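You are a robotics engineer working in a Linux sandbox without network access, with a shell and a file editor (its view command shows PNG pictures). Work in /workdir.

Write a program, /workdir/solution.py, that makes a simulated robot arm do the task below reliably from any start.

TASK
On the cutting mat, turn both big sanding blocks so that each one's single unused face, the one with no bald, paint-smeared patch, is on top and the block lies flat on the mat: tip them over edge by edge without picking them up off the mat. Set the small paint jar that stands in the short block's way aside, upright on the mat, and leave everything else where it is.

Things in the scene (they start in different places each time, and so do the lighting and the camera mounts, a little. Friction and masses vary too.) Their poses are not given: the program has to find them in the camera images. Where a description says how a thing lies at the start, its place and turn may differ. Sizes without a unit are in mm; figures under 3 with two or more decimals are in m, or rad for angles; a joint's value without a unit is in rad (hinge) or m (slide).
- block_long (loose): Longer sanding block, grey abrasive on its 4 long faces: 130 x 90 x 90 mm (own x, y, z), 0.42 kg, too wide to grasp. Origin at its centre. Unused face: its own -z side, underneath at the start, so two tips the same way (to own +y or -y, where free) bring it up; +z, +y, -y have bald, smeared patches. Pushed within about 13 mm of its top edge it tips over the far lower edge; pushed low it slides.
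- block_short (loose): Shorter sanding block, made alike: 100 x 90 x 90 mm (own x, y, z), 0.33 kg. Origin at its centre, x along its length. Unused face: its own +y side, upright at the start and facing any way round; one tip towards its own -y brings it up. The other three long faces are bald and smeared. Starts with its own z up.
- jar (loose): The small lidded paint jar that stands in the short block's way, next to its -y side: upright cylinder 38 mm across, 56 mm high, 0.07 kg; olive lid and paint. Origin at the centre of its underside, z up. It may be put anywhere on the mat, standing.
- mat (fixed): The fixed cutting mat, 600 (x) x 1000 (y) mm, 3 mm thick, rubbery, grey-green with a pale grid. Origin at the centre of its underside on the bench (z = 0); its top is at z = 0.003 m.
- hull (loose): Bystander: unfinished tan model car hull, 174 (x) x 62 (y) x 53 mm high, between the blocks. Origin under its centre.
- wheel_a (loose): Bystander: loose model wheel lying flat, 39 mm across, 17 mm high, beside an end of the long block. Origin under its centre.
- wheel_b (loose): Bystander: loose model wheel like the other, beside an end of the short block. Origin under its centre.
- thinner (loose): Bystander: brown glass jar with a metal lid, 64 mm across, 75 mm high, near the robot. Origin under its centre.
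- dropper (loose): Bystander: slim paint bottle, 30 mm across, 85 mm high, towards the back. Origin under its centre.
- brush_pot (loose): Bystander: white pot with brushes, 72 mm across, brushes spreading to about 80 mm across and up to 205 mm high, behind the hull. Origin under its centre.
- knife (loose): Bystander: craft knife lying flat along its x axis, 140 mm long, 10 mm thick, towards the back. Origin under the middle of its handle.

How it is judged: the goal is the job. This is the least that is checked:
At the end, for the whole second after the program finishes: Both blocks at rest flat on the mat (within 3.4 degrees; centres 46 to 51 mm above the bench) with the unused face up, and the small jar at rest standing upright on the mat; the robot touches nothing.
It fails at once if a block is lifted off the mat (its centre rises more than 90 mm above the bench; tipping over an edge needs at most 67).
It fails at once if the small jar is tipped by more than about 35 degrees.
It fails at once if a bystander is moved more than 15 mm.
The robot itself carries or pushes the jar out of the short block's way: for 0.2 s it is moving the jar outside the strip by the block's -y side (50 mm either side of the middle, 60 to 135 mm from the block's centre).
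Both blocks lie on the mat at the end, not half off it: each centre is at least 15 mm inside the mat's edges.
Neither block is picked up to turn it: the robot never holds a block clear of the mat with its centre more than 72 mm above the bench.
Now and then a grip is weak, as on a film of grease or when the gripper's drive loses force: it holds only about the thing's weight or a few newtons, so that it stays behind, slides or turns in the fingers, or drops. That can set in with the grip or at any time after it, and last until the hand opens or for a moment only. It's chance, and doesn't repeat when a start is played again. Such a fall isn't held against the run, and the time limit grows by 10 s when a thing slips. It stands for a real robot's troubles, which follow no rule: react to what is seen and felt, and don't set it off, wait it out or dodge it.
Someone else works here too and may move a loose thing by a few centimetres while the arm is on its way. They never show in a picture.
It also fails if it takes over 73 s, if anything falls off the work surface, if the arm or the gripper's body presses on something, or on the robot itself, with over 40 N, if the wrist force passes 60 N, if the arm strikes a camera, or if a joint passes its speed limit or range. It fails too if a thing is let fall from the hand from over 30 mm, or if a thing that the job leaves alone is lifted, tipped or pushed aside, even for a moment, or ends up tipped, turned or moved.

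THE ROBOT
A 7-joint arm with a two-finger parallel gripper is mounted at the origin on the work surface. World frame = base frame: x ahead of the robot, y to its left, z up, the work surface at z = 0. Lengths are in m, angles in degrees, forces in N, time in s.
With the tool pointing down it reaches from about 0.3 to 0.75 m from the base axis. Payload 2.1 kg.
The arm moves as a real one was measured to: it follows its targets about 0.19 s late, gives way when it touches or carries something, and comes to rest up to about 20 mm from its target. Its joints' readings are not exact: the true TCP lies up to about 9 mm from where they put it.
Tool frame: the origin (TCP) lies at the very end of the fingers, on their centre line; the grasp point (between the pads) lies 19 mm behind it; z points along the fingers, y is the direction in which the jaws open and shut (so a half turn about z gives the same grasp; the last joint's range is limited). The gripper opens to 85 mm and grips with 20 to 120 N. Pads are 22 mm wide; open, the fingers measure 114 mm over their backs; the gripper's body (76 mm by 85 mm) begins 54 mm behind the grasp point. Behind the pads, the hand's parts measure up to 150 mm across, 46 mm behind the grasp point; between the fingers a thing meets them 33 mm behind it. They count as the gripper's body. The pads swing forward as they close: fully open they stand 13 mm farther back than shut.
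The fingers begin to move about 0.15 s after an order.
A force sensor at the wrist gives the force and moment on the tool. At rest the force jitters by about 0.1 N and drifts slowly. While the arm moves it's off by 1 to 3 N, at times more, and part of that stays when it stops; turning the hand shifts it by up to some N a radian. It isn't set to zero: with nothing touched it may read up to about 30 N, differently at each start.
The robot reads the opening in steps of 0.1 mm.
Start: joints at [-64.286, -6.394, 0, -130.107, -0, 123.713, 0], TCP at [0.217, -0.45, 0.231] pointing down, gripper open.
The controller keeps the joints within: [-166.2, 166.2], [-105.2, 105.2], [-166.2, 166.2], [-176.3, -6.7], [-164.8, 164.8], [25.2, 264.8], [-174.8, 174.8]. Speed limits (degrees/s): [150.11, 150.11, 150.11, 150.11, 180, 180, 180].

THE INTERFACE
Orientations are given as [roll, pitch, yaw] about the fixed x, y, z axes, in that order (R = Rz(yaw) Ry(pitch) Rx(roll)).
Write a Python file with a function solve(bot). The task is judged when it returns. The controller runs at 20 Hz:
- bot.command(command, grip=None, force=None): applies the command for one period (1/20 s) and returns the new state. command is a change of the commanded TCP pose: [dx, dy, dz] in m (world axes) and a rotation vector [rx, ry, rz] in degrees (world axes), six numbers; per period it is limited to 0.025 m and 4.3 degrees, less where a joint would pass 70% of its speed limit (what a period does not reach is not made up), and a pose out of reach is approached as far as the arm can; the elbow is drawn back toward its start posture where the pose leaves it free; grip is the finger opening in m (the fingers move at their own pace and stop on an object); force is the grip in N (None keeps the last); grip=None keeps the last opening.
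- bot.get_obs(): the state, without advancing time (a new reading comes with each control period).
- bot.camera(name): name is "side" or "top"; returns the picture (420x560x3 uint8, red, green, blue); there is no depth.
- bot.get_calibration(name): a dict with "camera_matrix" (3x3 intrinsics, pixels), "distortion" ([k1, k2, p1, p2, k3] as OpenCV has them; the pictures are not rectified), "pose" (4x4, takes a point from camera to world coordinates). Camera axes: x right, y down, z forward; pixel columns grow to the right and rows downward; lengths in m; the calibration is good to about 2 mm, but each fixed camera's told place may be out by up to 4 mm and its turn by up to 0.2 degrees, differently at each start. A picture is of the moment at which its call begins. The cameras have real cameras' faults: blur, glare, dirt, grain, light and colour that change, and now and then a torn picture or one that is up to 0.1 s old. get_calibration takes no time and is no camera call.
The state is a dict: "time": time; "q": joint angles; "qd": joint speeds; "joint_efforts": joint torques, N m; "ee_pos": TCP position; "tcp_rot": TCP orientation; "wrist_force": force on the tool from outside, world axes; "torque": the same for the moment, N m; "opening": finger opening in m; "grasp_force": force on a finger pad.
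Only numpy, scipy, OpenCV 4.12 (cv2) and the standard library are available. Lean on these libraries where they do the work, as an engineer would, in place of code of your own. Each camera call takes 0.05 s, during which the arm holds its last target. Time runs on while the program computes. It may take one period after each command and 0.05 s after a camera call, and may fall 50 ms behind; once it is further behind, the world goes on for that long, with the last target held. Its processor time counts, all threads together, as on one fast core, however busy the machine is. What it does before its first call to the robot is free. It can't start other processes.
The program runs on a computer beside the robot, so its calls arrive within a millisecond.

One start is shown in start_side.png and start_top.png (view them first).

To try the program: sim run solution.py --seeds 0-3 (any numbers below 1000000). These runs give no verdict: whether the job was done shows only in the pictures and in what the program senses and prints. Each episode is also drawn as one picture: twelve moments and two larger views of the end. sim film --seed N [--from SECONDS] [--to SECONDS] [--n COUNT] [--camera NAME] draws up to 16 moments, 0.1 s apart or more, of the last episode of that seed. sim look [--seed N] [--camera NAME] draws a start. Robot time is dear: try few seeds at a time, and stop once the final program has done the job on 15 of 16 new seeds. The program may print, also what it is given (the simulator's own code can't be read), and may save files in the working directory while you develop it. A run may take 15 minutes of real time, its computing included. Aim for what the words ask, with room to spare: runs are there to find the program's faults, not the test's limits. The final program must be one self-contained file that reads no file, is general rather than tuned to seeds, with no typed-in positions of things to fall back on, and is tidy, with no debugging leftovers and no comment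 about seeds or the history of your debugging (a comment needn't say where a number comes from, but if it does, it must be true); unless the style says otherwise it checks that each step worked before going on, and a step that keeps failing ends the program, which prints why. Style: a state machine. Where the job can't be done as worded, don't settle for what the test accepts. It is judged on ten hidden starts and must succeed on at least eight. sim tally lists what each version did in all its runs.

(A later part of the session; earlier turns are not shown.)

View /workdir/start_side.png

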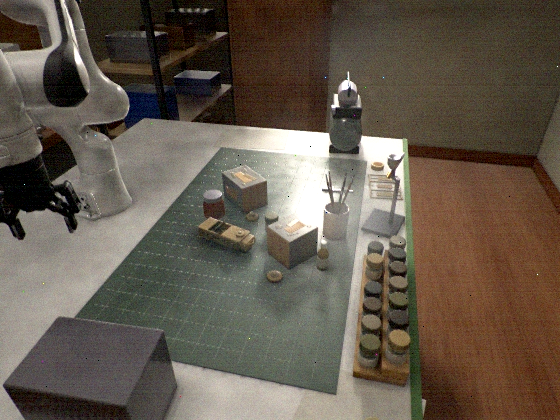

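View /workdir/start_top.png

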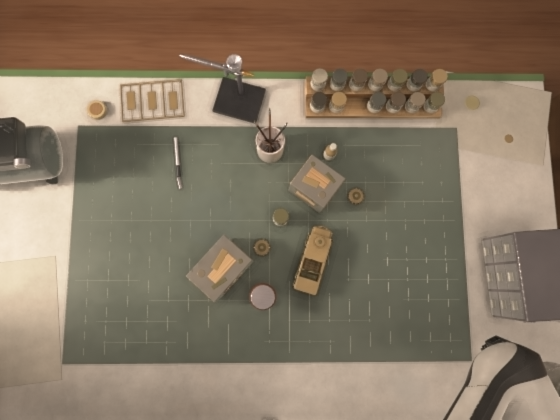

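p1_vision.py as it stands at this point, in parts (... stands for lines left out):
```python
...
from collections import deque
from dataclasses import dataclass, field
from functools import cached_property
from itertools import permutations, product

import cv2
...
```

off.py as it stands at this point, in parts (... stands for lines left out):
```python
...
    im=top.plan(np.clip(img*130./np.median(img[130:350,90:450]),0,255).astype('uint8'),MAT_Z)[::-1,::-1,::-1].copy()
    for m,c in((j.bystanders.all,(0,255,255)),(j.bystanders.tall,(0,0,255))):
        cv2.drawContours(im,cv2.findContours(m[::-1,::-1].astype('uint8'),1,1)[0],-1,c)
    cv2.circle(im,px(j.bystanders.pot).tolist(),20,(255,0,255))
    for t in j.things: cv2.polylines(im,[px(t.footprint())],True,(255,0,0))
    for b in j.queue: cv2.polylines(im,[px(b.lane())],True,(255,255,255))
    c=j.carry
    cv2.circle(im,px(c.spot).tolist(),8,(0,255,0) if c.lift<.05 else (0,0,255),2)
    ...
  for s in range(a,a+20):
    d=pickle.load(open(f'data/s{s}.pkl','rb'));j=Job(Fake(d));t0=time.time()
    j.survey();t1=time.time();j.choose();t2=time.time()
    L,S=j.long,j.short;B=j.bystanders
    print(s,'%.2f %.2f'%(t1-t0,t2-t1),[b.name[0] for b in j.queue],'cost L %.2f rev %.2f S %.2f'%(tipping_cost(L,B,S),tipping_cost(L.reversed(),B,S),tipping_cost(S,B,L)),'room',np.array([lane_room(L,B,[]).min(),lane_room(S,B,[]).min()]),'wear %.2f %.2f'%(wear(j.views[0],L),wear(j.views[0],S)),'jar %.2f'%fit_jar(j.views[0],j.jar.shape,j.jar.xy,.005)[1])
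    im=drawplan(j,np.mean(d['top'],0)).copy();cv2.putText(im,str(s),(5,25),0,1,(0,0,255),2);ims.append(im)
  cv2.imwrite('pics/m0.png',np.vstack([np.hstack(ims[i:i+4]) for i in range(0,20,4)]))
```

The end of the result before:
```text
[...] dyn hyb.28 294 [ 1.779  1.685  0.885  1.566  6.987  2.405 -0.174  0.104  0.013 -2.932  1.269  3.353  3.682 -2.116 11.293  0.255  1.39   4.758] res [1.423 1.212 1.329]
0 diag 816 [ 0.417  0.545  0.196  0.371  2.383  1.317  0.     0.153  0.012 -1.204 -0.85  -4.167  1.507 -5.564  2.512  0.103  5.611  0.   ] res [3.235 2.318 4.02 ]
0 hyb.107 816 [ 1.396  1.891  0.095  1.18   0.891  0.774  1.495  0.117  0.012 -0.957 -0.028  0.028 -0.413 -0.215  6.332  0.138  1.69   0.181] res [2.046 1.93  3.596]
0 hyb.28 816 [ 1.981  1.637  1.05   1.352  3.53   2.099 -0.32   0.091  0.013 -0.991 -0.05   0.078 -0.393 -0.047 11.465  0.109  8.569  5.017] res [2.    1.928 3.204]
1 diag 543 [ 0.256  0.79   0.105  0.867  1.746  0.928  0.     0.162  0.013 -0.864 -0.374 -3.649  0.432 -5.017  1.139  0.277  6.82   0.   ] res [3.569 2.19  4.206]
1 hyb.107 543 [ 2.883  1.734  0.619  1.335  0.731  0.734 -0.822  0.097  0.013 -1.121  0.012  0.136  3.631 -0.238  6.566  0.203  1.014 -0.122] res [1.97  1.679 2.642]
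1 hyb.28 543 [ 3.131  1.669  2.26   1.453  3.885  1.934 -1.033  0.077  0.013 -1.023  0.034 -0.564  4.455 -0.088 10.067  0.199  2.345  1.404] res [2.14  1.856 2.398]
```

```bash
cd /workdir; cp solution.py v1.py; python3 - <<'E'
s=open('solution.py').read()
def rep(a,b):
    global s
    assert s.count(a)==1,(a,s.count(a)); s=s.replace(a,b)
s=s[:s.index('# ---------------------------------------------------------------------------------- planning')]
rep('''arc about the far lower edge. Job holds the state machine. Units: m, rad, N, s.''','''arc about the far lower edge. Where a bystander leaves no room for that, the block is first slid
clear with a low push. Job holds the state machine. Units: m, rad, N, s.''')
rep("POT_RADIUS = 0.036\n","POT_RADIUS, POT_HEIGHT, BRUSH_RADIUS = 0.036, 0.090, 0.042\n")
i=s.index("# The hand, and how");j=s.index("DOWN =")
s=s[:i]+'''# The hand, and how it is used.
PAD_HALF_WIDTH = 0.011
GRIP_FORCE = 30.0
# Ways to hold the jar: fingertip height, opening, and a cost. A low grip is preferred, as its
# closing fingers slide the jar to the middle where higher ones would tilt it.
GRIPS = [(0.021, 0.078, 0.0), (0.021, 0.064, 0.4), (0.039, 0.064, 1.2)]
CARRY_LIFT = 0.012
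OVER_THINGS_Z, OVER_POT_Z = 0.135, 0.25
PUSH_OPENING = 0.045
PUSH_GAP = 0.019          # between the fingers and a block's face as they come down behind it
TIP_DEPTH = 0.011         # of the fingertips below a block's top edge
SHALLOW_TIP_DEPTH = 0.007     # the same with something tall under the fingers
RELEASE_TILT = np.radians(57)     # a block is past its balance at 45 degrees
SLIDE_Z = 0.037           # low enough for a block to slide, and above the wheels and the knife
SLIDE_LEAN = np.radians(18)       # keeps all but the fingertips off a block that is pushed low
REACH = (0.29, 0.75)
'''+s[j:]
i=s.index("    def advanced(self");j=s.index("def arm_spheres")
s=s[:i]+'''    def moved(self, step):
        return replace(self, pose=self.pose + at(step, 0.0))

    def reversed(self):
        return replace(self, pose=self.pose + [0, 0, np.pi])

    def footprint(self):
        return placed(self.shape.corners, self.pose)


'''+s[j:]
rep('''    lid, around = np.vstack([[0, 0], 0.006 * circle, 0.012 * circle]), 0.028 * circle
''','''    lid, around = np.vstack([0.007 * circle, 0.013 * circle]), 0.028 * circle
''')
rep('''        even = 1 / (1 + (colour[..., View.LIGHT].std(1) / 0.12) ** 2)
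''','''        light = colour[..., View.LIGHT]
        dark_ring = np.maximum(np.median(light[:, 8:] - light[:, :8], axis=1), 0)
        even = 1 / (1 + (dark_ring / 0.1) ** 2 + (light.std(1) / 0.4) ** 2)
''')
rep('''def find_mat(top):''','''def fit_outline(views, shape, xy, reach):
    """Fit a round shape by its edges alone, in all the views."""
    def score(poses, gap):
        return np.mean([view.outline_match(shape, poses, gap)[0] for view in views], axis=0)
    return fit(score, at(xy, 0.0), reach, 0)


def find_mat(top):''')
rep('''    def silhouette(self, thing):''','''    def shows(self, thing):
        """Whether the arm leaves a thing's outline clear."""
        return self.outline_match(thing.shape, thing.pose[None], 1.0)[1][0] > 0.95

    def silhouette(self, thing):''')
s+='''class Bystanders:
    """Plan views of what must be left alone, and the place of the brush pot, which is tallest."""

    def __init__(self, mat, views, things):
        self.mat = mat
        self.all = np.zeros(GRID_SHAPE, bool)
        self.tall = np.zeros(GRID_SHAPE, bool)       # may be nearly as high as a block
        self.redraw(views[0], things)
        # The thinner has much the same outline as the pot, but stands nearer the robot.
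        shape = Prism.cylinder(POT_RADIUS, POT_HEIGHT)
        fits = [fit_outline(views, shape, xy, 0.03) for xy in peaks(disc_mean(self.tall, 0.03), 3, 0.08)]
        pose, _ = max(fits, key=lambda found: found[1] + 0.5 * np.linalg.norm(found[0]))
        self.pot = Thing("brush pot", shape, pose)

    def update(self, views, things):
        self.redraw(views[0], things)
        if views[0].shows(self.pot):
            clear = [view for view in views if view.shows(self.pot)]
            self.pot.pose, _ = fit_outline(clear, self.pot.shape, self.pot.xy, 0.045)

    def redraw(self, top, things):
        """Redraw the places that neither the arm nor one of the things hides."""
        hidden = np.max([top.silhouette(thing) for thing in things] + [1 - top.clear], axis=0)
        shown = 1 - cv2.dilate(hidden, np.ones((7, 7), np.uint8))
        mat = Prism(np.array([[1, 1], [-1, 1], [-1, -1], [1, -1]]) * (MAT_SIZE / 2 - 0.008), 0.0)
        searched = shown * top.silhouette(Thing("mat", mat, at(self.mat, 0.0))) > 0

        # Slim things such as the knife show as ridges that are wider than the mat's grid lines.
        light = np.clip(top.colour[..., View.LIGHT] * 15, 0, 255).astype(np.uint8)
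        ridge = (cv2.absdiff(light, cv2.medianBlur(light, 13)) > 4).astype(np.uint8)
        slim = (cv2.morphologyEx(ridge, cv2.MORPH_OPEN, np.ones((3, 3), np.uint8)) > 0) & (top.red > 0.15)
        red = cv2.blur(top.red, (3, 3))
        # Grain makes blobs that are small, and smears on the lens blobs that are faint throughout.
        labels, count = ndimage.label(((red > 0.5) | slim) & searched)
        size = np.bincount(labels.ravel())
        marked = np.bincount(labels[(red > 0.75) | slim], minlength=count + 1)
        solid = (((size >= 25) & (marked >= 8))[labels] & (labels > 0)).astype(np.float32)
        self.all = np.where(top.plan(shown, MAT_Z) > 0.5, top.plan(solid, MAT_Z) > 0.5, self.all)

        # The tan things (hull and wheels) and the slim knife are all well below a block's top.
        level = BLOCK_TOP - 0.01
        grey = (top.plan(solid * top.grey, level) > 0.6).astype(np.uint8)
        tall = cv2.dilate(cv2.morphologyEx(grey, cv2.MORPH_OPEN, disc(0.0075)), disc(0.004)) > 0
        self.tall = np.where(top.plan(shown, level) > 0.5, tall, self.tall)

    def above_wheels(self):
        """Everything but the wheels and the knife."""
        return self.tall | (cv2.morphologyEx(self.all.astype(np.uint8), cv2.MORPH_OPEN, disc(0.027)) > 0)

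    def from_brushes(self, xy):
        return np.linalg.norm(xy - self.pot.xy, axis=-1) - BRUSH_RADIUS


# ---------------------------------------------------------------------------------- planning

def distance_plan(mask=None, polygons=()):
    """Plan view of the signed distance from the marked cells and the convex polygons."""
    taken = np.zeros(GRID_SHAPE, np.uint8) if mask is None else mask.astype(np.uint8)
    for polygon in polygons:
        cells = np.rint((polygon - GRID_ORIGIN) / CELL).astype(np.int32)
        cv2.fillConvexPoly(taken, cv2.convexHull(np.ascontiguousarray(cells[:, ::-1])), 1)
    outside = cv2.distanceTransform(1 - taken, cv2.DIST_L2, 3)
    return CELL * (np.minimum(outside, 400) - cv2.distanceTransform(taken, cv2.DIST_L2, 3))


def shortfall(room, wanted):
    """A cost that is 0 with the wanted room, 1 with none, and grows quickly on overlap."""
    return (np.maximum(wanted - room, 0) / wanted) ** 2


def out_of_reach(xy):
    radius = np.linalg.norm(xy, axis=-1)
    return shortfall(np.minimum(radius - REACH[0], REACH[1] - radius) + 0.03, 0.04)


def rectangle(half_x, half_y):
    return lattice(np.linspace(-half_x, half_x, 3), np.linspace(-half_y, half_y, 9))


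@dataclass
class Push:
    """One tip or slide of a block."""
    block: Thing
    heading: float
    distance: float
    tips: bool
    cost: float

    @property
    def direction(self):
        return unit(self.heading)

    def result(self):
        return self.block.moved(self.distance * self.direction)

    def hand_pose(self, gap):
        """Where the hand is when its fingers are `gap` short of the block's near face."""
        to_face = np.max((self.block.xy - self.block.footprint()) @ self.direction)
        return at(self.block.xy - (to_face + PAD_HALF_WIDTH + gap) * self.direction, self.heading)

    def ground(self):
        """Points whose convex hull has to be clear of the jar."""
        start = self.block.moved((0.0 if self.tips else -0.05) * self.direction)
        return np.vstack([start.footprint(), self.result().footprint()])


class Router:
    """Finds the pushes that turn a block with the most room, sliding it only where it must.

    The block never swivels, so its places form a square grid in its own frame. Costs are arrays
    over that grid, and the route is found by dynamic programming backwards from the last tip.
    """
    STEP, STEPS, LONGEST_SLIDE = 0.01, 30, 18
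    BORDER = 0.2
    SLIDE_COST, COLLISION_COST = 1.0, 6.0

    def __init__(self, block, other, jar, bystanders):
        self.block = block
        axis = span(self.STEP * self.STEPS + self.BORDER, self.STEP / 2)
        points = placed(lattice(axis, axis), block.pose).reshape(len(axis), len(axis), 2)

        def room_from(mask):
            return read_plan(distance_plan(mask, [other.footprint()]), points)
        self.from_all, self.from_tall = room_from(bystanders.all), room_from(bystanders.tall)
        self.from_bulky, self.from_other = room_from(bystanders.above_wheels()), room_from(None)
        self.from_brushes = bystanders.from_brushes(points)
        self.from_jar = np.linalg.norm(points - (jar.xy if jar else np.inf), axis=-1) - JAR_RADIUS
        self.on_mat = inside_mat(bystanders.mat, points)
        self.reach = -out_of_reach(points)

    def least(self, field, heading, back, front, half_width):
        """For each place of the block, a field's least value in a box that lies along `heading`."""
        corners = placed(np.array([[back, -half_width], [front, half_width]]), [0, 0, heading])
        low, high = np.rint((np.sort(corners, axis=0) + self.BORDER) * 2 / self.STEP).astype(int)
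        eroded = cv2.erode(field.astype(np.float32), np.ones(high - low + 1, np.uint8), anchor=(0, 0))
        return eroded[low[0]::2, low[1]::2][:2 * self.STEPS + 1, :2 * self.STEPS + 1]

    def standing_cost(self):
        half_length = self.block.shape.corners[0, 0]
        room, from_jar, on_mat = (self.least(field, 0, -half_length, half_length, SIDE / 2)
                                  for field in (self.from_all, self.from_jar, self.on_mat))
        return (2 * shortfall(room, 0.015) + 0.1 * shortfall(room, 0.04)
                + self.COLLISION_COST * (room < -0.003)
                + 0.8 * (from_jar < 0.015) + shortfall(on_mat + 0.025, 0.03))

    def tipping_hand_cost(self):
        def room(field, back, front, half_width):
            return self.least(field, np.pi / 2, back - SIDE / 2, front - SIDE / 2, half_width)
        return (0.5 * np.minimum(shortfall(room(self.from_tall, -0.04, 0, 0.035), 0.01), 1)
                + 2 * shortfall(room(self.from_other, -0.04, 0, 0.035), 0.01)
                + 2 * shortfall(room(self.from_brushes, -0.07, 0.13, 0.07), 0.02)
                - room(self.reach, -0.03, 0.09, 0))

    def sliding_hand_cost(self, heading):
        face = -np.max(self.block.shape.corners @ unit(heading))

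        def room(field, back, half_width):
            return self.least(field, heading, face + back, face - 0.005, half_width)
        return (3 * shortfall(room(self.from_bulky, -0.05, 0.035), 0.012)
                + 3 * shortfall(room(self.from_tall, -0.07, 0.055), 0.012)
                + 3 * shortfall(room(self.from_brushes, -0.12, 0.07), 0.02)
                + 0.8 * (room(self.from_jar, -0.05, 0.045) < 0.015) - room(self.reach, -0.08, 0))

    def ahead_of(self, costs):
        """A function that gives, for each place, the cost some grid steps away from it."""
        margin, size = self.LONGEST_SLIDE, len(costs)
        padded = np.pad(costs, margin, constant_values=np.inf)
        return lambda step: padded[margin + step[0]:, margin + step[1]:][:size, :size]

    def route(self):
        standing = self.standing_cost()
        standing_at = self.ahead_of(standing)
        tip_step = np.array([0, round(SIDE / self.STEP)])
        tip = [(tip_step, standing_at(tip_step) + self.tipping_hand_cost())]
        slides = [(np.zeros(2, int), np.zeros_like(standing))]
        for way in np.array([[1, 0], [0, 1], [-1, 0], [0, -1]]):
            worst = self.sliding_hand_cost(np.arctan2(way[1], way[0]))
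            passing_at = self.ahead_of(standing + worst)
            for count in range(1, self.LONGEST_SLIDE + 1):
                worst = np.maximum(worst, passing_at(count * way))
                if count > 1:
                    slides.append((count * way, self.SLIDE_COST + 2 * count * self.STEP + worst))

        stages = [slides, slides, tip] * self.block.tips_left
        to_go, choices = np.zeros_like(standing), []
        for options in reversed(stages):
            to_go_at = self.ahead_of(to_go)
            totals = np.array([cost + to_go_at(step) for step, cost in options])
            to_go = totals.min(0)
            choices.insert(0, totals.argmin(0))

        place, block, pushes = np.full(2, self.STEPS), self.block, []
        for options, choice in zip(stages, choices):
            step, cost = options[choice[tuple(place)]]
            if step.any():
                heading = block.pose[2] + np.arctan2(step[1], step[0])
                pushes.append(Push(block, heading, self.STEP * np.abs(step).sum(), options is tip,
                                   float(cost[tuple(place)])))
                place, block = place + step, pushes[-1].result()
        return pushes


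def total_cost(pushes):
    return sum(push.cost for push in pushes)


def plan_pushes(blocks, jar, bystanders):
    """All the pushes still to be made, keeping the blocks' order unless the other is better.

    `jar` is None for as long as it has yet to be set aside anyway.
    """
    def route(block, other):
        if not block.tips_left:
            return []
        ways = [block, block.reversed()] if block.tips_left == 2 else [block]
        return min((Router(way, other, jar, bystanders).route() for way in ways), key=total_cost)

    def in_order(first, second):
        pushes = route(first, second)
        return pushes + route(second, pushes[-1].result() if pushes else first)

    pushes = in_order(*blocks)
    if total_cost(pushes) > 0.5 and all(block.tips_left for block in blocks):
        swapped = in_order(*blocks[::-1])
        if total_cost(swapped) < total_cost(pushes) - 0.3:
            return swapped
    return pushes


@dataclass
class Carry:
    yaw: float
    grip_z: float
    opening: float
    spot: np.ndarray
    lift: float


def plan_carry(jar, blocks, pushes, bystanders):
    """How to hold the jar and where to stand it.

    The best carry is short, skims the mat and runs along the jaws' axis, so that the pads
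    lead the jar by their faces. Where it is walled in, it is lifted over the walls.
    """
    lifting_cost = 5.0
    footprints = [block.footprint() for block in blocks]
    low, tall = (distance_plan(mask, footprints) for mask in (bystanders.all, bystanders.tall))

    def hand_cost(poses, grip_z, opening):
        fingers, body = rectangle(0.014, opening / 2 + 0.016), rectangle(0.038, 0.043)
        links = rectangle(0.020, opening / 2 + (0.035 if grip_z < 0.03 else 0.024))
        beside_tall = np.vstack([links, body]) if grip_z < 0.03 else links
        room = np.minimum(read_plan(low, placed(fingers, poses)).min(-1),
                          read_plan(tall, placed(beside_tall, poses)).min(-1))
        whole_hand = placed(np.vstack([rectangle(0.020, 0.073), body]), poses)
        return 4 * (shortfall(room, 0.016) + shortfall(bystanders.from_brushes(whole_hand).min(-1), 0.018))

    heading, distance = lattice(np.radians(np.arange(0, 360, 10)), np.arange(0.05, 0.28, 0.02)).T
    spots = jar.xy + distance[:, None] * unit(heading)
    from_pushes = read_plan(distance_plan(None, [push.ground() for push in pushes]), spots)
    spot_cost = 2 * distance + 6 * (shortfall(from_pushes - JAR_RADIUS, 0.045)
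                                    + shortfall(read_plan(low, spots) - JAR_RADIUS, 0.035)
                                    + shortfall(inside_mat(bystanders.mat, spots) - JAR_RADIUS, 0.04)
                                    + out_of_reach(spots))
    # The two best spots on each heading are tried.
    ranks = np.argsort(spot_cost.reshape(36, -1), axis=1)
    best = (ranks[:, :2] + ranks.shape[1] * np.arange(36)[:, None]).ravel()
    heading, spots, spot_cost = heading[best], spots[best], spot_cost[best]

    lowest, carry = np.inf, None
    for (grip_z, opening, grip_cost), yaw in product(GRIPS, np.radians(np.arange(0, 180, 10))):
        start_cost = grip_cost + hand_cost(at(jar.xy, yaw), grip_z, opening)
        if start_cost + spot_cost.min() >= lowest:
            continue
        way = hand_cost(at(np.linspace(jar.xy, spots, 8)[1:], yaw), grip_z, opening)
        skim = way[:-1].max(0) + 1.2 * np.cos(heading - yaw) ** 2
        total = start_cost + spot_cost + way[-1] + np.minimum(skim, lifting_cost)
        i = total.argmin()
        if total[i] < lowest:
            lift = CARRY_LIFT if skim[i] < lifting_cost else BLOCK_TOP + 0.015
            lowest, carry = total[i], Carry(yaw, grip_z, opening, spots[i], lift)
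    return carry


def plan_viewpoint(cameras, things, bystanders, start, then):
    """A place for the hand, on its way from `start` to `then`, that leaves the things in view."""
    around = np.vstack([[0, 0], unit(np.arange(8) * np.pi / 4)])
    points = np.vstack([at(thing.xy + (0.04 + np.linalg.norm(thing.shape.corners[0])) * around,
                           thing.shape.height) for thing in things])
    pixels = [camera.project(points)[:, None] for camera in cameras]

    def cost(xy):
        total = np.linalg.norm(xy - start) + np.linalg.norm(xy - then)
        for camera, targets, weight in zip(cameras, pixels, (1.0, 0.02)):
            centres, radii = camera.arm_circles(at(xy, OVER_THINGS_Z), np.arctan2(xy[1], xy[0]))
            total += weight * np.any(np.linalg.norm(targets - centres, axis=-1) < radii + 3, axis=1).sum()
        return total
    radius, bearing = lattice(np.arange(0.32, 0.63, 0.06), np.radians(span(64, 8))).T
    places = radius[:, None] * unit(bearing)
    return min(places[(bystanders.from_brushes(places) > 0.13) & (np.abs(places[:, 1]) < 0.43)], key=cost)


# --------------------------------------------------------------------------------------- arm

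class Drive:
    """A model of how far friction holds the tool back from its commanded pose."""
    LINKS = [(0, 0.333, 0), (0, 0, -1), (0, 0.316, 1), (0.0825, 0, 1), (-0.0825, 0.384, -1),
             (0, 0, 1), (0.088, 0, 1)]       # offset, length and twist in quarter turns
    TO_FLANGE, TO_TCP = 0.107, 0.28
    FLANGE_STIFFNESS = np.array([750, 750, 750, 15, 15, 15])
    JOINT_STIFFNESS = np.diag([40, 30, 50, 25, 35, 25, 10])
    FRICTION = np.array([1.0, 1.6, 0.2, 1.15, 0.7, 0.7, 0.3])
    VISCOSITY = np.array([0, 0.3, 0, 6.0, 0.2, 1.0, 0])

    def __init__(self):
        self.senses = np.zeros(7)            # the way each joint last turned, -1 to 1

    def jacobians(self, angles):
        """The Jacobians of the flange and of the TCP."""
        rotation, origin, origins, axes = np.eye(3), np.zeros(3), [], []
        for (offset, length, twist), angle in zip(self.LINKS, angles):
            twisted = rotation @ cv2.Rodrigues(np.array([twist * np.pi / 2, 0, 0]))[0]
            origin = origin + offset * rotation[:, 0] + length * twisted[:, 2]
            rotation = twisted @ cv2.Rodrigues(np.array([0, 0, angle]))[0]
            origins.append(origin)
            axes.append(rotation[:, 2])
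        return [np.hstack([np.cross(axes, origin + length * axes[-1] - origins), axes]).T
                for length in (self.TO_FLANGE, self.TO_TCP)]

    def drag(self, angles, twist, period):
        """The shortfall in position and rotation while the tool moves at `twist`."""
        flange, tcp = self.jacobians(angles)
        speeds = np.linalg.pinv(tcp, 0.01) @ twist
        self.senses = np.clip(self.senses + speeds * period / 0.0006, -1, 1)
        stiffness = flange.T * self.FLANGE_STIFFNESS @ flange + self.JOINT_STIFFNESS
        return tcp @ np.linalg.solve(stiffness, self.FRICTION * self.senses + self.VISCOSITY * speeds)


class Arm:
    """Leads the tool along paths, making up for the arm's lag, sag and friction.

    The tool's attitude is three angles: its lean from straight down as a rotation about the
    world's x and y, and its yaw.
    """
    PERIOD = 0.05
    LAG_PERIODS = 3
    SPEED_LEAD, ACCELERATION_LEAD = 0.06, 0.01
    GAIN, TRIM_GAIN, DAMPING = 0.7, 1.6, 0.08
    TURN_SPEED = np.radians(72)

    def __init__(self, bot):
        self.bot, self.drive = bot, Drive()
        self.state = bot.get_obs()
        self.sent, self.sent_rotation = self.position, self.rotation
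        self.goal, self.attitude = self.position, np.radians([0, 0, self.state["tcp_rot"][2]])
        self.recent = deque([(self.goal, self.attitude)] * self.LAG_PERIODS, self.LAG_PERIODS)
        self.forces = deque([self.force], 4)
        self.error, self.trim, self.turn_trim = np.zeros((3, 3))
        self.opening = self.state["opening"]

    @property
    def position(self):
        return np.array(self.state["ee_pos"])

    @property
    def rotation(self):
        return Rotation.from_euler("xyz", self.state["tcp_rot"], degrees=True)

    @property
    def force(self):
        return np.array(self.state["wrist_force"])

    @property
    def yaw(self):
        return self.attitude[2]

    def tare(self):
        return np.mean(self.forces, axis=0)

    @staticmethod
    def rotation_for(attitude):
        return Rotation.from_rotvec(attitude * [1, 1, 0]) * Rotation.from_euler("xz", [np.pi, attitude[2]])

    def step(self, goal, attitude):
        """One period towards a goal. Errors are taken against the goal that is due by now."""
        (due, due_attitude), (before_last, _), (last, last_attitude) = self.recent
        self.goal, self.attitude = goal, attitude
        self.recent.append((goal, attitude))
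        twist = np.r_[goal - last, attitude - last_attitude] / self.PERIOD
        drag = self.drive.drag(np.radians(self.state["q"]), twist, self.PERIOD)
        acceleration = (goal - 2 * last + before_last) / self.PERIOD ** 2
        lead = self.SPEED_LEAD * twist[:3] + self.ACCELERATION_LEAD * acceleration + drag[:3]

        error = np.clip(due - self.position, -0.015, 0.015)
        correction = self.GAIN * error + self.DAMPING * (error - self.error) / self.PERIOD
        self.error = error
        self.trim = np.clip(self.trim + self.TRIM_GAIN * self.PERIOD * error, -0.03, 0.03)
        turn_error = (self.rotation_for(due_attitude) * self.rotation.inv()).as_rotvec()
        self.turn_trim = np.clip(self.turn_trim + 0.5 * self.PERIOD * turn_error, -0.1, 0.1)

        move = goal + lead + correction + self.trim - self.sent
        move *= 0.024 / max(np.linalg.norm(move), 0.024)
        wanted = Rotation.from_rotvec(self.turn_trim + drag[3:]) * self.rotation_for(attitude)
        turn = (wanted * self.sent_rotation.inv()).as_rotvec(degrees=True)
        turn *= 4.2 / max(np.linalg.norm(turn), 4.2)
        self.sent = self.sent + move
        self.sent_rotation = Rotation.from_rotvec(turn, degrees=True) * self.sent_rotation
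        self.state = self.bot.command([*move, *turn], self.opening, GRIP_FORCE)
        self.forces.append(self.force)

    def stop(self):
        """Give up the rest of a path and stay where the tool is."""
        self.goal, self.error = self.position, np.zeros(3)
        self.recent.extend([(self.goal, self.attitude)] * self.LAG_PERIODS)

    def hold(self, seconds):
        for _ in range(round(seconds / self.PERIOD)):
            self.step(self.goal, self.attitude)

    def follow(self, path, speed, attitude=None, limit=15.0, settle=None, watch=None):
        """Follow a polyline from the present goal, and wait to be within `settle` of its end.

        A force change of more than `limit` stops the arm; `watch` is called every period.
        """
        path = np.vstack([self.goal, path])
        length = np.r_[0, np.cumsum(np.linalg.norm(np.diff(path, axis=0), axis=1) + 1e-9)]
        turn = np.zeros(3) if attitude is None else attitude - self.attitude
        cruise = int(max(length[-1] / speed, np.linalg.norm(turn) / self.TURN_SPEED) / self.PERIOD) + 1
        pace = np.convolve(np.convolve(np.ones(cruise), np.ones(7 if speed > 0.2 else 3)), np.ones(3))
        shares = np.cumsum(pace) / pace.sum()
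        goals = np.transpose([np.interp(shares * length[-1], length, axis) for axis in path.T])
        goals[:-1] = ndimage.gaussian_filter1d(goals, 1.0, axis=0, mode="nearest")[:-1]
        poses = list(zip(goals, self.attitude + np.outer(shares, turn)))

        unloaded = self.tare()
        for index, pose in enumerate(poses + poses[-1:] * (20 if settle else 0)):
            previous = self.position
            self.step(*pose)
            if np.linalg.norm(self.force - unloaded) > limit:
                self.stop()
                raise Setback("the hand met something")
            if watch:
                watch()
            if (index >= len(poses) and np.linalg.norm(self.position - self.goal) < settle
                    and np.linalg.norm(self.position - previous) < settle / 3):
                return
        if settle and np.linalg.norm(self.position - self.goal) > 0.012:
            raise Setback("the hand did not get to its place")

    def go_to_height(self, z, speed, **options):
        self.follow([at(self.goal[:2], z)], speed, **options)

    def feel(self, direction, distance, speed, threshold):
        """Creep on until something pushes back; where the tool then was, or None."""
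        start, unloaded = self.goal, self.tare()
        for count in range(1, int(distance / speed / self.PERIOD) + 12):
            self.step(self.goal + direction * speed * self.PERIOD * min(count / 3, 1), self.attitude)
            if (unloaded - self.force) @ direction > threshold:
                return self.position
            if (self.position - start) @ direction > distance:
                break
        return None

    def travel(self, xy, z, bystanders, yaw=None, settle=0.005):
        """Swing about the base, above everything on the way, to a new place.

        `yaw` counts modulo a half turn; without one, the last joint stays as it is.
        """
        ends = np.array([self.goal[:2], xy])
        bearings = np.arctan2(ends[:, 1], ends[:, 0])
        way = np.linspace(*np.linalg.norm(ends, axis=1), 12)[:, None] * unit(np.linspace(*bearings, 12))
        if yaw is None:
            yaw = self.yaw + bearings[1] - bearings[0]
        else:
            choices = bearings[1] + wrap(yaw - bearings[1], np.pi) + np.array([-np.pi, 0, np.pi])
            choices = choices[np.abs(choices - bearings[1]) < np.radians(135)]
            yaw = choices[np.abs(choices - self.yaw).argmin()]
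        hand = placed(rectangle(0.038, 0.075), at(way, np.linspace(self.yaw, yaw, len(way))))
        near_brushes = bystanders.from_brushes(hand).min() < 0.03
        height = OVER_POT_Z if near_brushes else OVER_THINGS_Z
        if self.goal[2] < height - 0.01:
            self.go_to_height(height, 0.2)
        self.follow(at(way, np.linspace(self.goal[2], height, len(way))), 0.33, np.array([0, 0, yaw]),
                    settle=settle if near_brushes or z >= height else None)
        if z < height:
            self.go_to_height(z, 0.15, settle=settle)


# ----------------------------------------------------------------------------- state machine

class State(Enum):
    SURVEY = auto()
    CHOOSE = auto()
    REACH_JAR = auto()
    GRASP_JAR = auto()
    CARRY_JAR = auto()
    SET_DOWN_JAR = auto()
    FEEL_TOP = auto()
    GET_BEHIND = auto()
    TIP = auto()
    SLIDE = auto()
    BACK_OFF = auto()
    LOOK = auto()
    FINAL_CHECK = auto()
    DONE = auto()


class Job:
    """Each state is the method of the same name, and returns the next state.

    Every action ends in BACK_OFF and LOOK, so CHOOSE always works from what has been seen.
    """
    AFTER_SETBACK = {State.SURVEY: State.SURVEY, State.CARRY_JAR: State.SET_DOWN_JAR}

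    def __init__(self, bot):
        self.bot, self.arm = bot, Arm(bot)
        self.cameras = [Camera(bot, "top"), Camera(bot, "side")]
        self.views = None             # from the last full look
        self.bystanders = None
        self.blocks, self.jar = [], None
        self.target = None            # the thing in work
        self.pushes, self.carry = [], None
        self.push_made = None         # a push whose result has not been seen yet
        self.jar_aside = False
        self.top_touch = None         # the arm's reading with the fingertips on a block's top
        self.tries = Counter()

    def run(self):
        state = State.SURVEY
        while state is not State.DONE:
            try:
                state = getattr(self, state.name.lower())()
            except Setback as setback:
                self.report(f"{state.name}: {setback}")
                self.count_try(state, f"{state.name} keeps failing: {setback}")
                state = self.AFTER_SETBACK.get(state, State.BACK_OFF)

    def report(self, text):
        print(f"{self.bot.get_obs()['time']:5.1f} s  {text}")

    def count_try(self, key, complaint):
        self.tries[key] += 1
        if self.tries[key] > MAX_TRIES:
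            raise Failure(complaint)

    @property
    def things(self):
        return self.blocks + [self.jar]

    def take_views(self, *counts):
        return [View(camera, count, self.arm.position, self.arm.yaw)
                for camera, count in zip(self.cameras, counts)]

    def check_unmoved(self, thing):
        """A last glance past the hand, in case somebody has moved the thing meanwhile."""
        glance = View(self.cameras[1], 4, self.arm.position, self.arm.yaw)
        if change_near(thing, self.views[1], glance) > MOVED_CHANGE:
            self.tries["glance", thing.name] += 1
            if self.tries["glance", thing.name] <= 2:
                raise Setback(f"the {thing.name} seems to have moved")

    def holds_jar(self):
        return abs(self.arm.state["opening"] - 2 * JAR_RADIUS) < 0.006

    def check_held(self):
        if not self.holds_jar():
            self.arm.stop()
            raise Setback("the jar is not squarely between the pads")

    def survey(self):
        self.views = top, side = self.take_views(8, 4)
        mat = find_mat(top)
        long_block, short_block = find_blocks(top, mat)
        self.blocks, self.jar = [short_block, long_block], find_jar(top, short_block)
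        align_camera(side, self.blocks)
        self.bystanders = Bystanders(mat, self.views, self.things)
        return State.CHOOSE

    def choose(self):
        self.pushes = plan_pushes(self.blocks, self.jar if self.jar_aside else None, self.bystanders)
        if not self.pushes:
            return State.FINAL_CHECK
        push = self.pushes[0]
        if not self.jar_aside or read_plan(distance_plan(None, [push.ground()]), self.jar.xy) < JAR_RADIUS + 0.01:
            self.target = self.jar
            self.count_try("jar", "the jar cannot be got out of the way")
            self.carry = plan_carry(self.jar, self.blocks, self.pushes, self.bystanders)
            return State.REACH_JAR

        self.blocks.sort(key=lambda block: block.name != push.block.name)
        self.target = block = self.blocks[0]
        block.pose = push.block.pose
        if push.cost > Router.COLLISION_COST:
            raise Setback(f"there is no room to turn the {block.name} without disturbing something")
        self.count_try((block.name, block.tips_left, push.tips),
                       f"the {block.name} will not {'tip' if push.tips else 'slide clear'}")
        # The arm's height error is felt afresh unless it was felt close by.
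        felt_nearby = self.top_touch is not None and np.linalg.norm(self.top_touch[:2] - block.xy) < 0.13
        return State.FEEL_TOP if push.tips and not felt_nearby else State.GET_BEHIND

    def reach_jar(self):
        arm, carry = self.arm, self.carry
        arm.opening = carry.opening
        arm.travel(self.jar.xy, BLOCK_TOP + 0.015, self.bystanders, carry.yaw)
        self.check_unmoved(self.jar)
        arm.go_to_height(carry.grip_z, 0.07, limit=6.0, settle=0.002)
        return State.GRASP_JAR

    def grasp_jar(self):
        arm = self.arm
        # Closing in small steps centres the jar gently.
        while arm.opening > 2 * JAR_RADIUS - 0.012:
            arm.opening -= 0.003
            arm.hold(arm.PERIOD)
        arm.hold(0.3)
        self.check_held()
        return State.CARRY_JAR

    def carry_jar(self):
        arm, carry = self.arm, self.carry
        arm.go_to_height(carry.grip_z + carry.lift, 0.08, settle=0.005, watch=self.check_held)
        arm.follow([at(carry.spot, arm.goal[2])], 0.11, limit=8.0, settle=0.004, watch=self.check_held)
        self.jar_aside = True
        return State.SET_DOWN_JAR

    def set_down_jar(self):
        arm, carry = self.arm, self.carry
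        self.jar.pose = at(arm.position[:2], 0.0)
        if self.holds_jar():
            if carry.lift > CARRY_LIFT:
                arm.go_to_height(carry.grip_z + CARRY_LIFT, 0.07, limit=6.0, settle=0.003)
            arm.feel(DOWN, arm.goal[2] - carry.grip_z + 0.005, 0.025, 2.0)
            arm.stop()
        return State.BACK_OFF

    def feel_top(self):
        arm, push = self.arm, self.pushes[0]
        arm.opening = PUSH_OPENING
        arm.travel(push.block.xy - 0.01 * push.direction, BLOCK_TOP + 0.016, self.bystanders, push.heading)
        self.top_touch = arm.feel(DOWN, 0.030, 0.028, 3.0)
        arm.stop()
        if self.top_touch is None:
            raise Setback(f"the top of the {push.block.name} is not where it was seen")
        arm.go_to_height(self.top_touch[2] + 0.016, 0.1, limit=40.0, settle=0.008)
        return State.GET_BEHIND

    def get_behind(self):
        arm, push = self.arm, self.pushes[0]
        hand = push.hand_pose(PUSH_GAP)
        arm.opening = PUSH_OPENING
        if arm.goal[2] < OVER_THINGS_Z - 0.01:
            arm.follow([at(hand[:2], arm.goal[2])], 0.13, settle=0.005)
        else:
            arm.travel(hand[:2], BLOCK_TOP + 0.016, self.bystanders, push.heading)
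        self.check_unmoved(self.target)
        if not push.tips:
            lean = SLIDE_LEAN * unit(push.heading - np.pi / 2)
            arm.follow([arm.goal], 0.3, at(lean, arm.yaw), settle=0.005)
            arm.go_to_height(SLIDE_Z, 0.06, limit=6.0, settle=0.002)
            return State.SLIDE
        fingers = placed(rectangle(PAD_HALF_WIDTH, PUSH_OPENING / 2 + 0.012), hand)
        over_tall = read_plan(distance_plan(self.bystanders.tall), fingers).min() < 0.01
        depth = SHALLOW_TIP_DEPTH if over_tall else TIP_DEPTH
        arm.go_to_height(self.top_touch[2] - depth, 0.05, limit=5.0, settle=0.002)
        return State.TIP

    def feel_face(self):
        """Creep up to the block's near face, and return where the fingers met it."""
        self.push_made = self.pushes[0]
        touch = self.arm.feel(at(self.push_made.direction, 0.0), PUSH_GAP + 0.014, 0.025, 1.2)
        # A light block can give way too easily to be felt; by now it lies against the fingers.
        return self.arm.position if touch is None else touch

    def tip(self):
        arm, ahead = self.arm, at(self.pushes[0].direction, 0.0)
        touch = self.feel_face()
        # The fingertips are led a little inside the face's own arc, to keep them below its edge.
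        height = SIDE - TIP_DEPTH - 0.004
        pivot = at(touch[:2], self.top_touch[2] - SIDE) + (SIDE + 0.002) * ahead
        tilt = np.linspace(0.08, RELEASE_TILT, 20)[:, None]
        arc = (pivot + ahead * (height * np.sin(tilt) - SIDE * np.cos(tilt))
               - DOWN * (height * np.cos(tilt) + SIDE * np.sin(tilt)))
        arc[:, 2] = np.maximum(arc[:, 2], arm.goal[2])
        arm.follow(arc, 0.075, limit=22.0)
        arm.hold(0.2)
        return State.BACK_OFF

    def slide(self):
        arm, push = self.arm, self.pushes[0]
        end = self.feel_face() + at(push.distance * push.direction, 0.0)
        arm.follow([at(end[:2], SLIDE_Z)], 0.07, limit=12.0, settle=0.002)
        return State.BACK_OFF

    def back_off(self):
        """Let go of the jar or draw back from a block, and rise."""
        arm = self.arm
        if self.target is self.jar and arm.opening < self.carry.opening:
            arm.opening = self.carry.opening
            arm.hold(0.5)
        elif self.push_made and arm.goal[2] < BLOCK_TOP:
            arm.follow([arm.goal - at(0.012 * self.push_made.direction, 0.0)], 0.1, limit=45.0)
        arm.go_to_height(max(arm.goal[2], OVER_THINGS_Z), 0.15, limit=45.0)
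        return State.LOOK

    def look(self):
        """Move out of the cameras' way and find the things again."""
        arm, made = self.arm, self.push_made
        upcoming = [push.block for push in self.pushes if push is not made][:1]
        wanted = [self.target] + ([made.result()] if made else []) + (upcoming or self.things)
        then = upcoming[0].xy if upcoming else arm.goal[:2]
        place = plan_viewpoint(self.cameras, wanted, self.bystanders, arm.goal[:2], then)
        arm.travel(place, OVER_THINGS_Z, self.bystanders, settle=0.012)
        self.views = top, _ = self.take_views(5, 4)
        for thing in self.things:
            if thing is self.target or top.shows(thing):
                self.find_again(top, thing)
        self.bystanders.update(self.views, self.things)
        return State.CHOOSE

    def find_again(self, top, thing):
        """Update a thing's pose, and count its tip if it has gone over."""
        made = self.push_made if thing is self.target else None
        if thing is self.jar:
            pose, match = fit_jar(top, thing.shape, thing.xy, 0.07)
        elif made:
            guess = thing.moved(0.6 * made.distance * made.direction)
            pose, match = fit_block(top, thing.shape, guess.pose, 0.6 * made.distance + 0.025, 0.36)
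        else:
            pose, match = fit_block(top, thing.shape, thing.pose, 0.06, 0.36)
        if match < MIN_MATCH:
            if thing is self.target:
                raise Setback(f"cannot make out the {thing.name}")
            return
        if made:
            advance = (pose[:2] - thing.xy) @ made.direction
            if not made.tips:
                self.report(f"the {thing.name} slid {advance * 1000:.0f} mm")
            elif advance > 0.7 * SIDE:
                thing.tips_left -= 1
                self.report(f"the {thing.name} went over")
            else:
                self.top_touch = None
                self.report(f"the {thing.name} did not go over")
            self.push_made = None
        thing.pose = pose

    def final_check(self):
        for block in self.blocks:
            if wear(self.views[0], block) > WORN_CONTRAST:
                raise Failure(f"the {block.name} shows a worn face on top")
        for thing in self.things:
            if inside_mat(self.bystanders.mat, thing.xy) < 0.02:
                raise Failure(f"the {thing.name} is too near the mat's edge")
        self.report("both unused faces are up and the jar stands aside")
        return State.DONE


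def solve(bot):
    try:
        Job(bot).run()
    except Failure as failure:
        print(f"Stopped: {failure}")
'''
s=s.replace("import permutations","import permutations, product")
open('solution.py','w').write(s)

s=open('off.py').read()
s=s.replace("px(j.bystanders.pot).tolist(),20","px(j.bystanders.pot.xy).tolist(),17")
s=s.replace("    for b in j.queue: cv2.polylines(im,[px(b.lane())],True,(255,255,255))","    for b in j.pushes: cv2.polylines(im,[px(b.result().footprint())],True,(255,255,255) if b.tips else (0,128,255));cv2.arrowedLine(im,px(b.block.xy).tolist(),px(b.result().xy).tolist(),(0,0,0))")
i=s.index("    L,S=j.long");k=s.index("    im=drawplan")
s=s[:i]+"""    print(s,'%.2f %.2f'%(t1-t0,t2-t1),' '.join('%s%s:%.1f'%(p.block.name[0],'T' if p.tips else 'S%d'%round(p.distance*1000),p.cost) for p in j.pushes),'jar %.2f'%fit_jar(j.views[0],j.jar.shape,j.jar.xy,.005)[1],j.carry.grip_z,j.carry.opening,j.carry.lift)
"""+s[k:].replace("'pics/m0.png'","f'pics/m{a//20}.png'")
open('off.py','w').write(s)
E
for a in 0 20 40; do python3 off.py $a > data/o$a.txt 2>&1 & done; wait; cat data/o{0,20,40}.txt; wc -l solution.py
```

```text
0 1.97 0.33 sT:0.0 lT:0.0 lT:0.0 jar 0.50 0.021 0.078 0.012
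1 1.01 0.35 sT:0.0 lT:0.0 lT:0.0 jar 0.44 0.021 0.078 0.012
2 1.07 0.30 sT:0.0 lT:0.0 lT:0.0 jar 0.55 0.021 0.078 0.012
3 1.02 0.35 sT:0.0 lT:0.0 lT:0.0 jar 0.58 0.021 0.078 0.012
4 1.00 0.34 sT:0.0 lT:0.0 lT:0.0 jar 0.49 0.021 0.078 0.012
5 0.96 0.31 sT:0.0 lT:0.0 lT:0.0 jar 0.39 0.021 0.078 0.012
6 0.98 0.33 sT:0.0 lT:0.0 lT:0.0 jar 0.49 0.021 0.078 0.012
7 0.98 0.36 sT:0.5 lT:0.0 lT:0.0 jar 0.45 0.021 0.078 0.012
8 0.97 0.32 sT:0.0 lT:0.0 lT:0.0 jar 0.51 0.021 0.078 0.012
9 0.95 0.37 sT:0.1 lT:0.1 lT:0.0 jar 0.54 0.039 0.064 0.012
10 0.99 0.52 sT:0.0 lS70:2.1 lT:0.3 lS90:2.2 lT:0.3 jar 0.47 0.021 0.078 0.012
11 1.03 0.33 sT:0.0 lT:0.0 lT:0.0 jar 0.40 0.021 0.078 0.012
12 1.01 0.39 sT:0.0 lT:0.0 lT:0.0 jar 0.45 0.021 0.078 0.012
13 1.02 0.32 sT:0.0 lT:0.0 lT:0.0 jar 0.42 0.021 0.078 0.012
14 0.97 0.27 sT:0.0 lT:0.0 lT:0.0 jar 0.50 0.021 0.078 0.012
15 0.96 0.36 sT:0.0 lT:0.0 lT:0.0 jar 0.47 0.039 0.064 0.012
16 0.98 0.38 sT:0.0 lT:0.0 lT:0.0 jar 0.44 0.021 0.078 0.012
17 1.01 0.37 sT:0.0 lT:0.0 lT:0.0 jar 0.49 0.021 0.078 0.012
18 0.99 0.51 sT:0.0 lS60:1.1 lT:0.0 lT:0.0 jar 0.44 0.021 0.078 0.012
19 0.97 0.55 sS20:2.7 sT:8.2 lT:0.0 lT:0.0 jar 0.47 0.021 0.078 0.012
20 1.82 0.61 sT:0.5 lS60:1.1 lT:0.1 lS90:1.2 lT:0.1 jar 0.47 0.021 0.078 0.012
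21 1.04 0.65 sT:0.0 lS30:1.1 lT:0.0 lT:0.0 jar 0.48 0.021 0.078 0.012
22 1.10 0.33 sT:0.0 lT:0.0 lT:0.0 jar 0.45 0.021 0.078 0.012
23 1.17 0.36 sT:0.0 lT:0.0 lT:0.0 jar 0.50 0.021 0.078 0.012
24 1.13 0.57 sT:0.0 lT:0.0 lT:1.0 jar 0.49 0.021 0.078 0.012
25 1.15 0.59 sT:1.6 lT:0.0 lT:0.0 jar 0.45 0.021 0.064 0.012
26 1.11 0.43 sT:0.0 lT:0.0 lT:0.0 jar 0.53 0.021 0.064 0.012
27 1.12 0.31 sT:0.0 lT:0.1 lT:0.0 jar 0.42 0.021 0.078 0.012
28 1.16 0.38 sT:0.0 lT:0.0 lT:0.0 jar 0.48 0.021 0.078 0.012
29 0.96 0.30 sT:0.0 lT:0.0 lT:0.0 jar 0.51 0.021 0.078 0.012
30 0.96 0.39 sT:0.2 lT:0.0 lT:0.0 jar 0.50 0.021 0.078 0.012
31 1.13 0.39 sT:0.0 lT:0.0 lT:0.0 jar 0.48 0.021 0.078 0.012
32 0.97 0.61 sT:0.0 lT:0.0 lT:0.9 jar 0.46 0.021 0.078 0.012
33 1.12 0.34 sT:0.0 lT:0.0 lT:0.0 jar 0.47 0.021 0.078 0.012
34 0.81 0.37 sT:0.4 lT:0.0 lT:0.0 jar 0.51 0.039 0.064 0.012
35 0.94 0.34 sT:0.0 lT:0.0 lT:0.0 jar 0.43 0.021 0.078 0.012
36 1.04 0.39 sT:0.0 lT:0.0 lT:0.0 jar 0.51 0.021 0.078 0.012
37 1.02 0.53 sT:0.0 lT:0.5 lT:0.0 jar 0.46 0.021 0.078 0.012
38 1.13 0.40 sT:0.0 lT:0.0 lT:0.0 jar 0.52 0.021 0.078 0.012
39 1.07 0.32 sT:0.0 lT:0.0 lT:0.0 jar 0.51 0.021 0.078 0.012
40 1.86 0.71 sT:0.0 lT:0.5 lT:2.2 jar 0.47 0.021 0.078 0.012
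41 1.11 0.32 sT:0.0 lT:0.0 lT:0.0 jar 0.45 0.021 0.078 0.012
42 1.13 0.35 sT:0.0 lT:0.0 lT:0.0 jar 0.49 0.021 0.078 0.012
43 1.08 0.54 sT:0.0 lT:0.0 lT:0.5 jar 0.50 0.021 0.078 0.012
44 1.06 0.36 sT:0.0 lT:0.0 lT:0.2 jar 0.44 0.021 0.078 0.012
45 1.08 0.38 sT:0.5 lT:0.0 lT:0.0 jar 0.45 0.021 0.078 0.012
46 1.09 0.33 sT:0.0 lT:0.0 lT:0.0 jar 0.53 0.021 0.078 0.012
47 1.15 0.37 sT:0.0 lT:0.0 lT:0.0 jar 0.57 0.021 0.078 0.012
48 1.09 0.41 sT:0.0 lT:0.0 lT:0.0 jar 0.45 0.021 0.078 0.012
49 1.01 0.43 sT:0.0 lT:0.0 lT:0.8 jar 0.52 0.021 0.078 0.012
50 1.00 0.38 sT:0.0 lT:0.0 lT:0.0 jar 0.37 0.021 0.078 0.012
51 1.14 0.37 sT:0.0 lT:0.0 lT:0.0 jar 0.43 0.021 0.078 0.012
52 1.12 0.39 sT:0.0 lT:0.0 lT:0.0 jar 0.46 0.021 0.078 0.012
53 1.13 0.37 sT:0.0 lT:0.0 lT:0.0 jar 0.46 0.021 0.078 0.012
54 1.12 0.39 sT:0.0 lT:0.0 lT:0.0 jar 0.45 0.021 0.078 0.012
55 1.13 0.48 sT:0.0 lT:0.0 lT:0.0 jar 0.52 0.039 0.064 0.012
56 1.13 0.36 sT:0.0 lT:0.0 lT:0.0 jar 0.46 0.021 0.078 0.012
57 1.14 0.58 sT:0.0 lS30:1.1 lT:0.0 lT:0.0 jar 0.52 0.021 0.078 0.012
58 0.96 0.54 sS20:1.1 sT:0.0 lT:0.0 lT:0.0 jar 0.44 0.021 0.078 0.012
59 1.08 0.38 sT:0.0 lT:0.0 lT:0.0 jar 0.42 0.021 0.078 0.012
1211 solution.py
```

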